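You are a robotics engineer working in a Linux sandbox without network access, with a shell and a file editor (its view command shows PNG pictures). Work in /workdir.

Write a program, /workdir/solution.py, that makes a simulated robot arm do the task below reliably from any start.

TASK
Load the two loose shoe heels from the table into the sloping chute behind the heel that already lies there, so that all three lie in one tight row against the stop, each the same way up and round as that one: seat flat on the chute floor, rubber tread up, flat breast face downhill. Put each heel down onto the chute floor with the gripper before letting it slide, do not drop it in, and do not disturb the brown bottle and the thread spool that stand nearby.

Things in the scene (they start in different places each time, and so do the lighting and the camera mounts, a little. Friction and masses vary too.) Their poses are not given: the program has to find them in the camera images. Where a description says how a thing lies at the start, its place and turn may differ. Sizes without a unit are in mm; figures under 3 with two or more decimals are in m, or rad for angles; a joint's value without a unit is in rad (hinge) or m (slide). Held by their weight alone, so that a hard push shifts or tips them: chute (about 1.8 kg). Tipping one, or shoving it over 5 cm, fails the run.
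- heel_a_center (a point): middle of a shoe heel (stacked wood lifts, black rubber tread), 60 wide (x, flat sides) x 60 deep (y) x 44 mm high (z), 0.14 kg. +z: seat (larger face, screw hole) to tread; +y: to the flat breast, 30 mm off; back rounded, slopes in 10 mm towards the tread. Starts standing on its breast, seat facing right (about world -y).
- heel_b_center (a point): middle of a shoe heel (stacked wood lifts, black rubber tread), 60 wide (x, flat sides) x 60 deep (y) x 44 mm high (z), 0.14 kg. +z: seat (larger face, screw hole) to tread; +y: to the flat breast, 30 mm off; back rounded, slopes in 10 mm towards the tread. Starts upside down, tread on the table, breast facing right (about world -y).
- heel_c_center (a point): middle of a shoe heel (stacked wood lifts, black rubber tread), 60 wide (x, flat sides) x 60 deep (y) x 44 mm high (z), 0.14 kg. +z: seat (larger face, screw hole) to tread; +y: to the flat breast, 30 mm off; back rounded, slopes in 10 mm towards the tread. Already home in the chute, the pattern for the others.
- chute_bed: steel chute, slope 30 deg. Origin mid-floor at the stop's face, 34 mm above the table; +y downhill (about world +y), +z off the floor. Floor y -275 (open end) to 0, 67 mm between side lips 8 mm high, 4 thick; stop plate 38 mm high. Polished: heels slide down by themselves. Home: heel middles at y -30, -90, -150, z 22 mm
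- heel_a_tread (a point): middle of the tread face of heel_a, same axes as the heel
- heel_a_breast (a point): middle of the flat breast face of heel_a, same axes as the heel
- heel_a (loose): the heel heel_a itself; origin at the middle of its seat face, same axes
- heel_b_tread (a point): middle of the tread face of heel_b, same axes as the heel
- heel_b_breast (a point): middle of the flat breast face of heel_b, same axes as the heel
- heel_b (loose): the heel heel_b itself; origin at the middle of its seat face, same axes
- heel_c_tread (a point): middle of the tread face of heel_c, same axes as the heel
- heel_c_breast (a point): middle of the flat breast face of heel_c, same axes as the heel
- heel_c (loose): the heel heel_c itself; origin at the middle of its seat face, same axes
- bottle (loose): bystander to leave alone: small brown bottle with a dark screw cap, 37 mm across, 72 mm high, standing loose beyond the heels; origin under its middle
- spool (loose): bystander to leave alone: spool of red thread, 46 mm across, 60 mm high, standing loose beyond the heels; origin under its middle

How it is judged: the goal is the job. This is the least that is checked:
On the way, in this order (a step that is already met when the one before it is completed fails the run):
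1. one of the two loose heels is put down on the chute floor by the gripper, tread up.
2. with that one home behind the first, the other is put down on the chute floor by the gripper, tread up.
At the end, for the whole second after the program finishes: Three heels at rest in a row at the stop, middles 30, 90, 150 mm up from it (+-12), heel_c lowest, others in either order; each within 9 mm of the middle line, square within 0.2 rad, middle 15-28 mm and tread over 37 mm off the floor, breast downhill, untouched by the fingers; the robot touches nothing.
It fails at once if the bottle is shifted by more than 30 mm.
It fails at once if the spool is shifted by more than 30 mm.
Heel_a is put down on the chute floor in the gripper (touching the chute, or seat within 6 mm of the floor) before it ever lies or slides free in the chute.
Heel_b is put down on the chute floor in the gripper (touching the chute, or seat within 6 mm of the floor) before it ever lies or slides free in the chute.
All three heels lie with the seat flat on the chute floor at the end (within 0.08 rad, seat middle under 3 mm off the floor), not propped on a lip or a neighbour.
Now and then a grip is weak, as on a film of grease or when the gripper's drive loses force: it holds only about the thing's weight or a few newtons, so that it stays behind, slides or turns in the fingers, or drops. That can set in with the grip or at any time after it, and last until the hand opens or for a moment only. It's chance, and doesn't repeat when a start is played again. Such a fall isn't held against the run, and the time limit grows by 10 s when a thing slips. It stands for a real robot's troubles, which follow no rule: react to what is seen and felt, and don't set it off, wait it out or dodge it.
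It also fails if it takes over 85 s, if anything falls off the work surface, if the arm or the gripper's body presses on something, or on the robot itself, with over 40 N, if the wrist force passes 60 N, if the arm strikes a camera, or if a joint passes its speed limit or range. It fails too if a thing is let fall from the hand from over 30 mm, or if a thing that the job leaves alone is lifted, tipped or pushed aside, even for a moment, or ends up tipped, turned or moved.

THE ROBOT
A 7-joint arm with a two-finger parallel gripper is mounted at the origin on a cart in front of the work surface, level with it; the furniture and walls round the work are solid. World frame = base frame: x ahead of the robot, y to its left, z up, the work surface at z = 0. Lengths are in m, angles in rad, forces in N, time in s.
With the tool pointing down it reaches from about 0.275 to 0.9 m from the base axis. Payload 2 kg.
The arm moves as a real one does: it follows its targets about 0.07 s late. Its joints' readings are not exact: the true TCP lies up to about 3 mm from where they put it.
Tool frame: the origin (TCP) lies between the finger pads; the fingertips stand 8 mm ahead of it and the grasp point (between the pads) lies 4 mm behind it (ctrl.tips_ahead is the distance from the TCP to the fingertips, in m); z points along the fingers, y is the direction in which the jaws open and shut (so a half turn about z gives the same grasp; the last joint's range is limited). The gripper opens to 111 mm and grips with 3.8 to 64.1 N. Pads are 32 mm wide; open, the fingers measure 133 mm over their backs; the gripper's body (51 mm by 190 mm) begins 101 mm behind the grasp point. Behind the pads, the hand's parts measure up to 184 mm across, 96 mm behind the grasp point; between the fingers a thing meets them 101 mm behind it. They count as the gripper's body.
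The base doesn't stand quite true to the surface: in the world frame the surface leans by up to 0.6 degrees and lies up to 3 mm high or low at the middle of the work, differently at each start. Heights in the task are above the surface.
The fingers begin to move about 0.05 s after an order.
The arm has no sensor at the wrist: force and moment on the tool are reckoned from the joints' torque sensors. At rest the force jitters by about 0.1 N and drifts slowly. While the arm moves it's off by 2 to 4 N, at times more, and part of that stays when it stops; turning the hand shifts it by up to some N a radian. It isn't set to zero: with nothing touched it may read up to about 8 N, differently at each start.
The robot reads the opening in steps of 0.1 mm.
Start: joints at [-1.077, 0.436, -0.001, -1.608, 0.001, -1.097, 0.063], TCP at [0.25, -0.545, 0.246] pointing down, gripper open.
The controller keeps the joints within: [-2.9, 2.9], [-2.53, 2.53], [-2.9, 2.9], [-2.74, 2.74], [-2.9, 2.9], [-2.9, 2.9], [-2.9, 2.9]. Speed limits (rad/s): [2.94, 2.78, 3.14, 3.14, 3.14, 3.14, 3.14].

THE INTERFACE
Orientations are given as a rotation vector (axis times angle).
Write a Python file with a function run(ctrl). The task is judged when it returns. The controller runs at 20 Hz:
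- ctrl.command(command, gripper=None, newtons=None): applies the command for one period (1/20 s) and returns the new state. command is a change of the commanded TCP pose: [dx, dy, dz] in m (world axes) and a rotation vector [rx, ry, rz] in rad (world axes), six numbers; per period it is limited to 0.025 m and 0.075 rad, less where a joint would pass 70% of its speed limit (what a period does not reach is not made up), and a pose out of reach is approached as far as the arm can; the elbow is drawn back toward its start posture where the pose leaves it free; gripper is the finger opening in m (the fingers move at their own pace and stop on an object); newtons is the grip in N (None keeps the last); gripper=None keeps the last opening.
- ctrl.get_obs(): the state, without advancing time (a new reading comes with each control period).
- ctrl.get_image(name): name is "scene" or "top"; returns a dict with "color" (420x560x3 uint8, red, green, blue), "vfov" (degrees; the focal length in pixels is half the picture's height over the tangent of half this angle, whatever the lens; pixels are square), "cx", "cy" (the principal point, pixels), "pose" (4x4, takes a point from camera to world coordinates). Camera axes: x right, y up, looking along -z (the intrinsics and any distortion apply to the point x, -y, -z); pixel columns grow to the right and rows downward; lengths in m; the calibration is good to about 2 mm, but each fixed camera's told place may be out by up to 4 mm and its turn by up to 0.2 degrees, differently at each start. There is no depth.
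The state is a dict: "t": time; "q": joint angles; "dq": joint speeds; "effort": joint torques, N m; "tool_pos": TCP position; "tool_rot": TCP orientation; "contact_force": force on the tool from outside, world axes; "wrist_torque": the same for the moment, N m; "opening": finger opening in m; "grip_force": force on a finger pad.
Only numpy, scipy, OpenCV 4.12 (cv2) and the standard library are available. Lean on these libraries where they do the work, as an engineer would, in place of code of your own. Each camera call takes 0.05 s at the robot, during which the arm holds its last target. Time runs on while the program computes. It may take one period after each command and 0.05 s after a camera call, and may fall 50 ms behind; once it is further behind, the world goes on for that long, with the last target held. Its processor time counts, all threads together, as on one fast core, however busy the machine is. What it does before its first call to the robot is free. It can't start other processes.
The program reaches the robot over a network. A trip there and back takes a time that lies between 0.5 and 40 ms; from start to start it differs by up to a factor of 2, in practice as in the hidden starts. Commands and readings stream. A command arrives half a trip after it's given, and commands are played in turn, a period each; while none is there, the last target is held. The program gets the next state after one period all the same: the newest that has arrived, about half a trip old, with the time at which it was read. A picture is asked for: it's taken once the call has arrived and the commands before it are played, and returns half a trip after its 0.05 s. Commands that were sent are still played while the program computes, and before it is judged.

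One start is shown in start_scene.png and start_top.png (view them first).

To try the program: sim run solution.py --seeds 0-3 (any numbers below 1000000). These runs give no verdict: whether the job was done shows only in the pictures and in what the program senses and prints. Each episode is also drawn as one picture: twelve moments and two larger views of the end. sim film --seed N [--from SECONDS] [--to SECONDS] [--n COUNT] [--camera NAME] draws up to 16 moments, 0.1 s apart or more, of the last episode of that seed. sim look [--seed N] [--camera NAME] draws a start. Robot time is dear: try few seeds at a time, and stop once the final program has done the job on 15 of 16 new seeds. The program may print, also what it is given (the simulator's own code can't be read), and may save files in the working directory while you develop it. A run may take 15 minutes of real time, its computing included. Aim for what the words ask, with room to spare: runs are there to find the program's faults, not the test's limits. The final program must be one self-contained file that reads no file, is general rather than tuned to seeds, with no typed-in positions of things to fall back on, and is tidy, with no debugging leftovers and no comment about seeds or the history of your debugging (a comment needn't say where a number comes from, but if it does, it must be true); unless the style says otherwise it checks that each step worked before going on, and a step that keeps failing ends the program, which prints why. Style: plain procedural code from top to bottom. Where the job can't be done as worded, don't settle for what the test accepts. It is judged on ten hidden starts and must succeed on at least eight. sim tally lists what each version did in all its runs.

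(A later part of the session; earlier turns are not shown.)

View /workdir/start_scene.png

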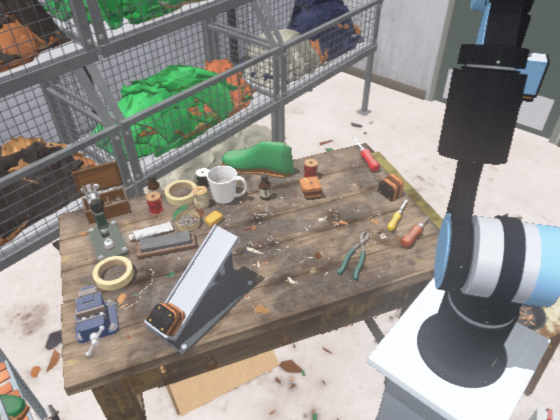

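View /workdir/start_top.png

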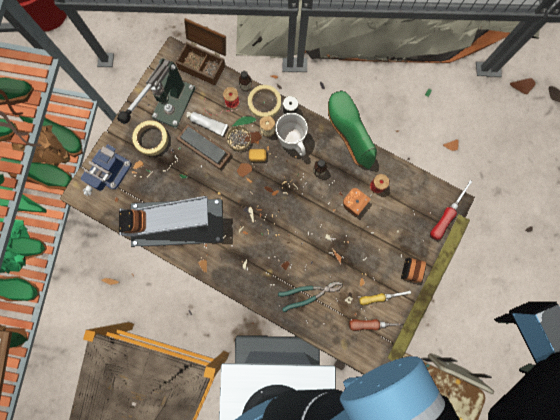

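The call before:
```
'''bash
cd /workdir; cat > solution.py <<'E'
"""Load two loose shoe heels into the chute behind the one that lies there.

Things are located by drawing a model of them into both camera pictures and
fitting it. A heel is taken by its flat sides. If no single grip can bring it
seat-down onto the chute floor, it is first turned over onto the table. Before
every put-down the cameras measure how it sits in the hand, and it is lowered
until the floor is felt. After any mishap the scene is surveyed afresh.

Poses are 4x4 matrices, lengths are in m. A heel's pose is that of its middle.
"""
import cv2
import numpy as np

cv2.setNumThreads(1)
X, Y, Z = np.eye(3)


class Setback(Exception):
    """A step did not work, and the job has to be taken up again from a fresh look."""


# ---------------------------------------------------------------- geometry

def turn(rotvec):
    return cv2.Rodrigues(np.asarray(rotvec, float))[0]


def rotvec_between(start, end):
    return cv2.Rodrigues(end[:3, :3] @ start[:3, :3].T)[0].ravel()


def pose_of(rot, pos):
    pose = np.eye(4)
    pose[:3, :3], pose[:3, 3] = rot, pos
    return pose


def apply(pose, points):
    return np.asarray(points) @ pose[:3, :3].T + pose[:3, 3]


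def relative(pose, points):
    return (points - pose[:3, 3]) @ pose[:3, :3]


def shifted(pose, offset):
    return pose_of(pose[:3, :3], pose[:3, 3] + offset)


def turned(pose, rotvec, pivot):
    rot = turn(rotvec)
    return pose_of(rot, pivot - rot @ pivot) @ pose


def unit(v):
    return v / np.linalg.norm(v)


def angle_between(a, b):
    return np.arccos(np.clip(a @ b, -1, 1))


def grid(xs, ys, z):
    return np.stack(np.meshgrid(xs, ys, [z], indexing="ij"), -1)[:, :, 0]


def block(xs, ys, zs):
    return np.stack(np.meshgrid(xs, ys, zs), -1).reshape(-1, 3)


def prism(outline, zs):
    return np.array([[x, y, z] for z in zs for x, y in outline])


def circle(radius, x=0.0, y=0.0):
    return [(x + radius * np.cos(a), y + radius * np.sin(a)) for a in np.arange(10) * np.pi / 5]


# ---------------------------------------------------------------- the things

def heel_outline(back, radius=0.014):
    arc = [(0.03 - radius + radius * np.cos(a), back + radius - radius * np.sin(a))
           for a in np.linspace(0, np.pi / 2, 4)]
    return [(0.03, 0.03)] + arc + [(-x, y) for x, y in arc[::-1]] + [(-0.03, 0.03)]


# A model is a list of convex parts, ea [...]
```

View /workdir/pics/z.png

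```text
[-0.32  0.33  0.02 -1.77 -0.01 -1.05  1.27] [-0.3   0.33 -0.02 -1.76  0.   -1.05  1.26]
[ 0.42  0.65 -0.4  -2.05 -0.86 -0.76  2.38] [ 0.46  0.67 -0.45 -2.04 -0.81 -0.73  2.34]
[ 0.21  0.81 -0.29 -1.61 -0.41 -1.29  2.45] [ 0.13  0.77 -0.16 -1.63 -0.48 -1.32  2.52]
[ 0.    0.39 -0.16 -2.47 -2.14 -0.56  2.85] None
[-0.95  0.74  0.46 -1.61  0.43 -1.4   0.81] [-0.82  0.75  0.26 -1.57  0.52 -1.46  0.71]
[-1.06  0.87  0.53 -1.48  0.63 -1.75  0.82] [-0.93  0.87  0.33 -1.43  0.71 -1.82  0.73]
[-1.05  0.87  0.53 -1.48  0.63 -1.75  0.82] [-0.93  0.87  0.33 -1.43  0.71 -1.82  0.73]
[-1.    0.34  0.22 -2.03  1.02 -1.04  0.93] [-1.03  0.34  0.26 -2.04  1.01 -1.03  0.94]
[-0.35  0.31  0.33 -1.67  0.29 -1.24  1.4 ] [-0.19  0.33  0.13 -1.63  0.34 -1.26  1.35]
[ 0.03  0.41  0.31 -1.73  0.3  -0.96  1.67] [ 0.14  0.43  0.15 -1.69  0.37 -0.99  1.61]
[-0.22  0.33  0.18 -1.64  0.33 -1.26  1.36] [-0.19  0.34  0.13 -1.63  0.35 -1.26  1.35]
[array([ 0.17364431, -0.34659711]), array([2.40981127, 1.2065277 ])]
DBG row 0 [-0.2  0.2  2.1] [-0.01  -0.022 -0.005] 0.53687495 True
0 [(array([ 0.,  0., -1.]), 0.9), (array([ 0., -1.,  0.]), 0.87)] 31 24.0 True 0.91 0.04
     32.0 [ 0.49 -0.12  0.02] 0.06
DBG row 0 [-1.3 -2.1  2.7] [ 0.019 -0.006  0.025] 0.5649073 True
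1 [(array([ 0.,  0., -1.]), 0.93), (array([-0.1, -1. ,  0.1]), 0.75)] 41 25.0 True 1.04 0.04
     32.0 [ 0.49 -0.24  0.03] 0.07
DBG row 0 [-0.2 -0.2  2.3] [-0.01  -0.009  0.013] 0.53543055 True
2 [(array([ 0.,  0., -1.]), 0.9), (array([ 0., -1.,  0.]), 0.85)] 30 24.0 True 0.92 0.04
     40.0 [ 0.45 -0.28  0.02] 0.06
DBG row 0 [-0.1 -0.6  2.5] [ 0.002 -0.046 -0.003] 0.54833806 True
3 [(array([ 0.,  0., -1.]), 0.89), (array([ 0., -1.,  0.]), 0.88)] 34 24.0 True 0.92 0.04
     32.0 [ 0.45 -0.28  0.03] 0.05
DBG row 0 [ 0.6  0.8 -0.8] [-0.023  0.     0.001] 0.5544242 True
4 [(array([ 0.,  0., -1.]), 0.81), (array([ 0., -1.,  0.]), 0.85)] 39 24.0 True 0.94 0.04
     24.0 [ 0.45 -0.27  0.04] 0.07
DBG row 0 [ 0.6 -0.8  2.3] [ 0.01  -0.016  0.005] 0.56047493 True
5 [(array([ 0.,  0., -1.]), 0.82), (array([ 0., -1.,  0.]), 0.86)] 33 24.0 True 0.93 0.06
     32.0 [ 0.45 -0.28  0.03] 0.07
DBG row 0 [0.1 0.5 1.4] [-0.017 -0.013 -0.004] 0.58631986 True
6 [(array([ 0.,  0., -1.]), 0.89), (array([ 0., -1.,  0.]), 0.82)] 44 24.0 True 0.94 0.04
     24.0 [ 0.45 -0.27  0.04] 0.06
DBG row 0 [-1.  -0.7  3.3] [-0.002 -0.018  0.002] 0.5490606 True
7 [(array([ 0.,  0., -1.]), 0.81), (array([ 0., -1.,  0.]), 0.87)] 40 24.0 True 0.96 0.04
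     32.0 [ 0.49 -0.16  0.02] 0.07
DBG row 0 [0.6 0.1 1.4] [-0.013 -0.013 -0.013] 0.56270754 True
8 [(array([ 0.,  0., -1.]), 0.8), (array([ 0., -1.,  0.]), 0.77)] 45 24.0 True 0.92 0.04
     24.0 [ 0.45 -0.27  0.04] 0.06
DBG row 0 [0.9 0.5 0.3] [0.005 0.01  0.001] 0.56313074 True
9 [(array([ 0.,  0., -1.]), 0.89), (array([ 0., -1.,  0.]), 0.89)] 33 24.0 True 1.01 0.04
     32.0 [ 0.45 -0.28  0.02] 0.06
DBG row 0 [-0.1  0.2  1.4] [-0.008 -0.025 -0.006] 0.5490239 True
10 [(array([ 0.,  0., -1.]), 0.92), (array([ 0., -1.,  0.]), 0.86)] 41 24.0 True 1.05 0.05
     24.0 [ 0.45 -0.27  0.03] 0.08
DBG row 0 [ 0.3 -0.2  0.4] [-0.031 -0.03  -0.007] 0.57096696 True
11 [(array([ 0.,  0., -1.]), 0.93), (array([ 0., -1.,  0.]), 0.92)] 37 24.0 True 1.06 0.05
     32.0 [ 0.49 -0.2   0.03] 0.06
```

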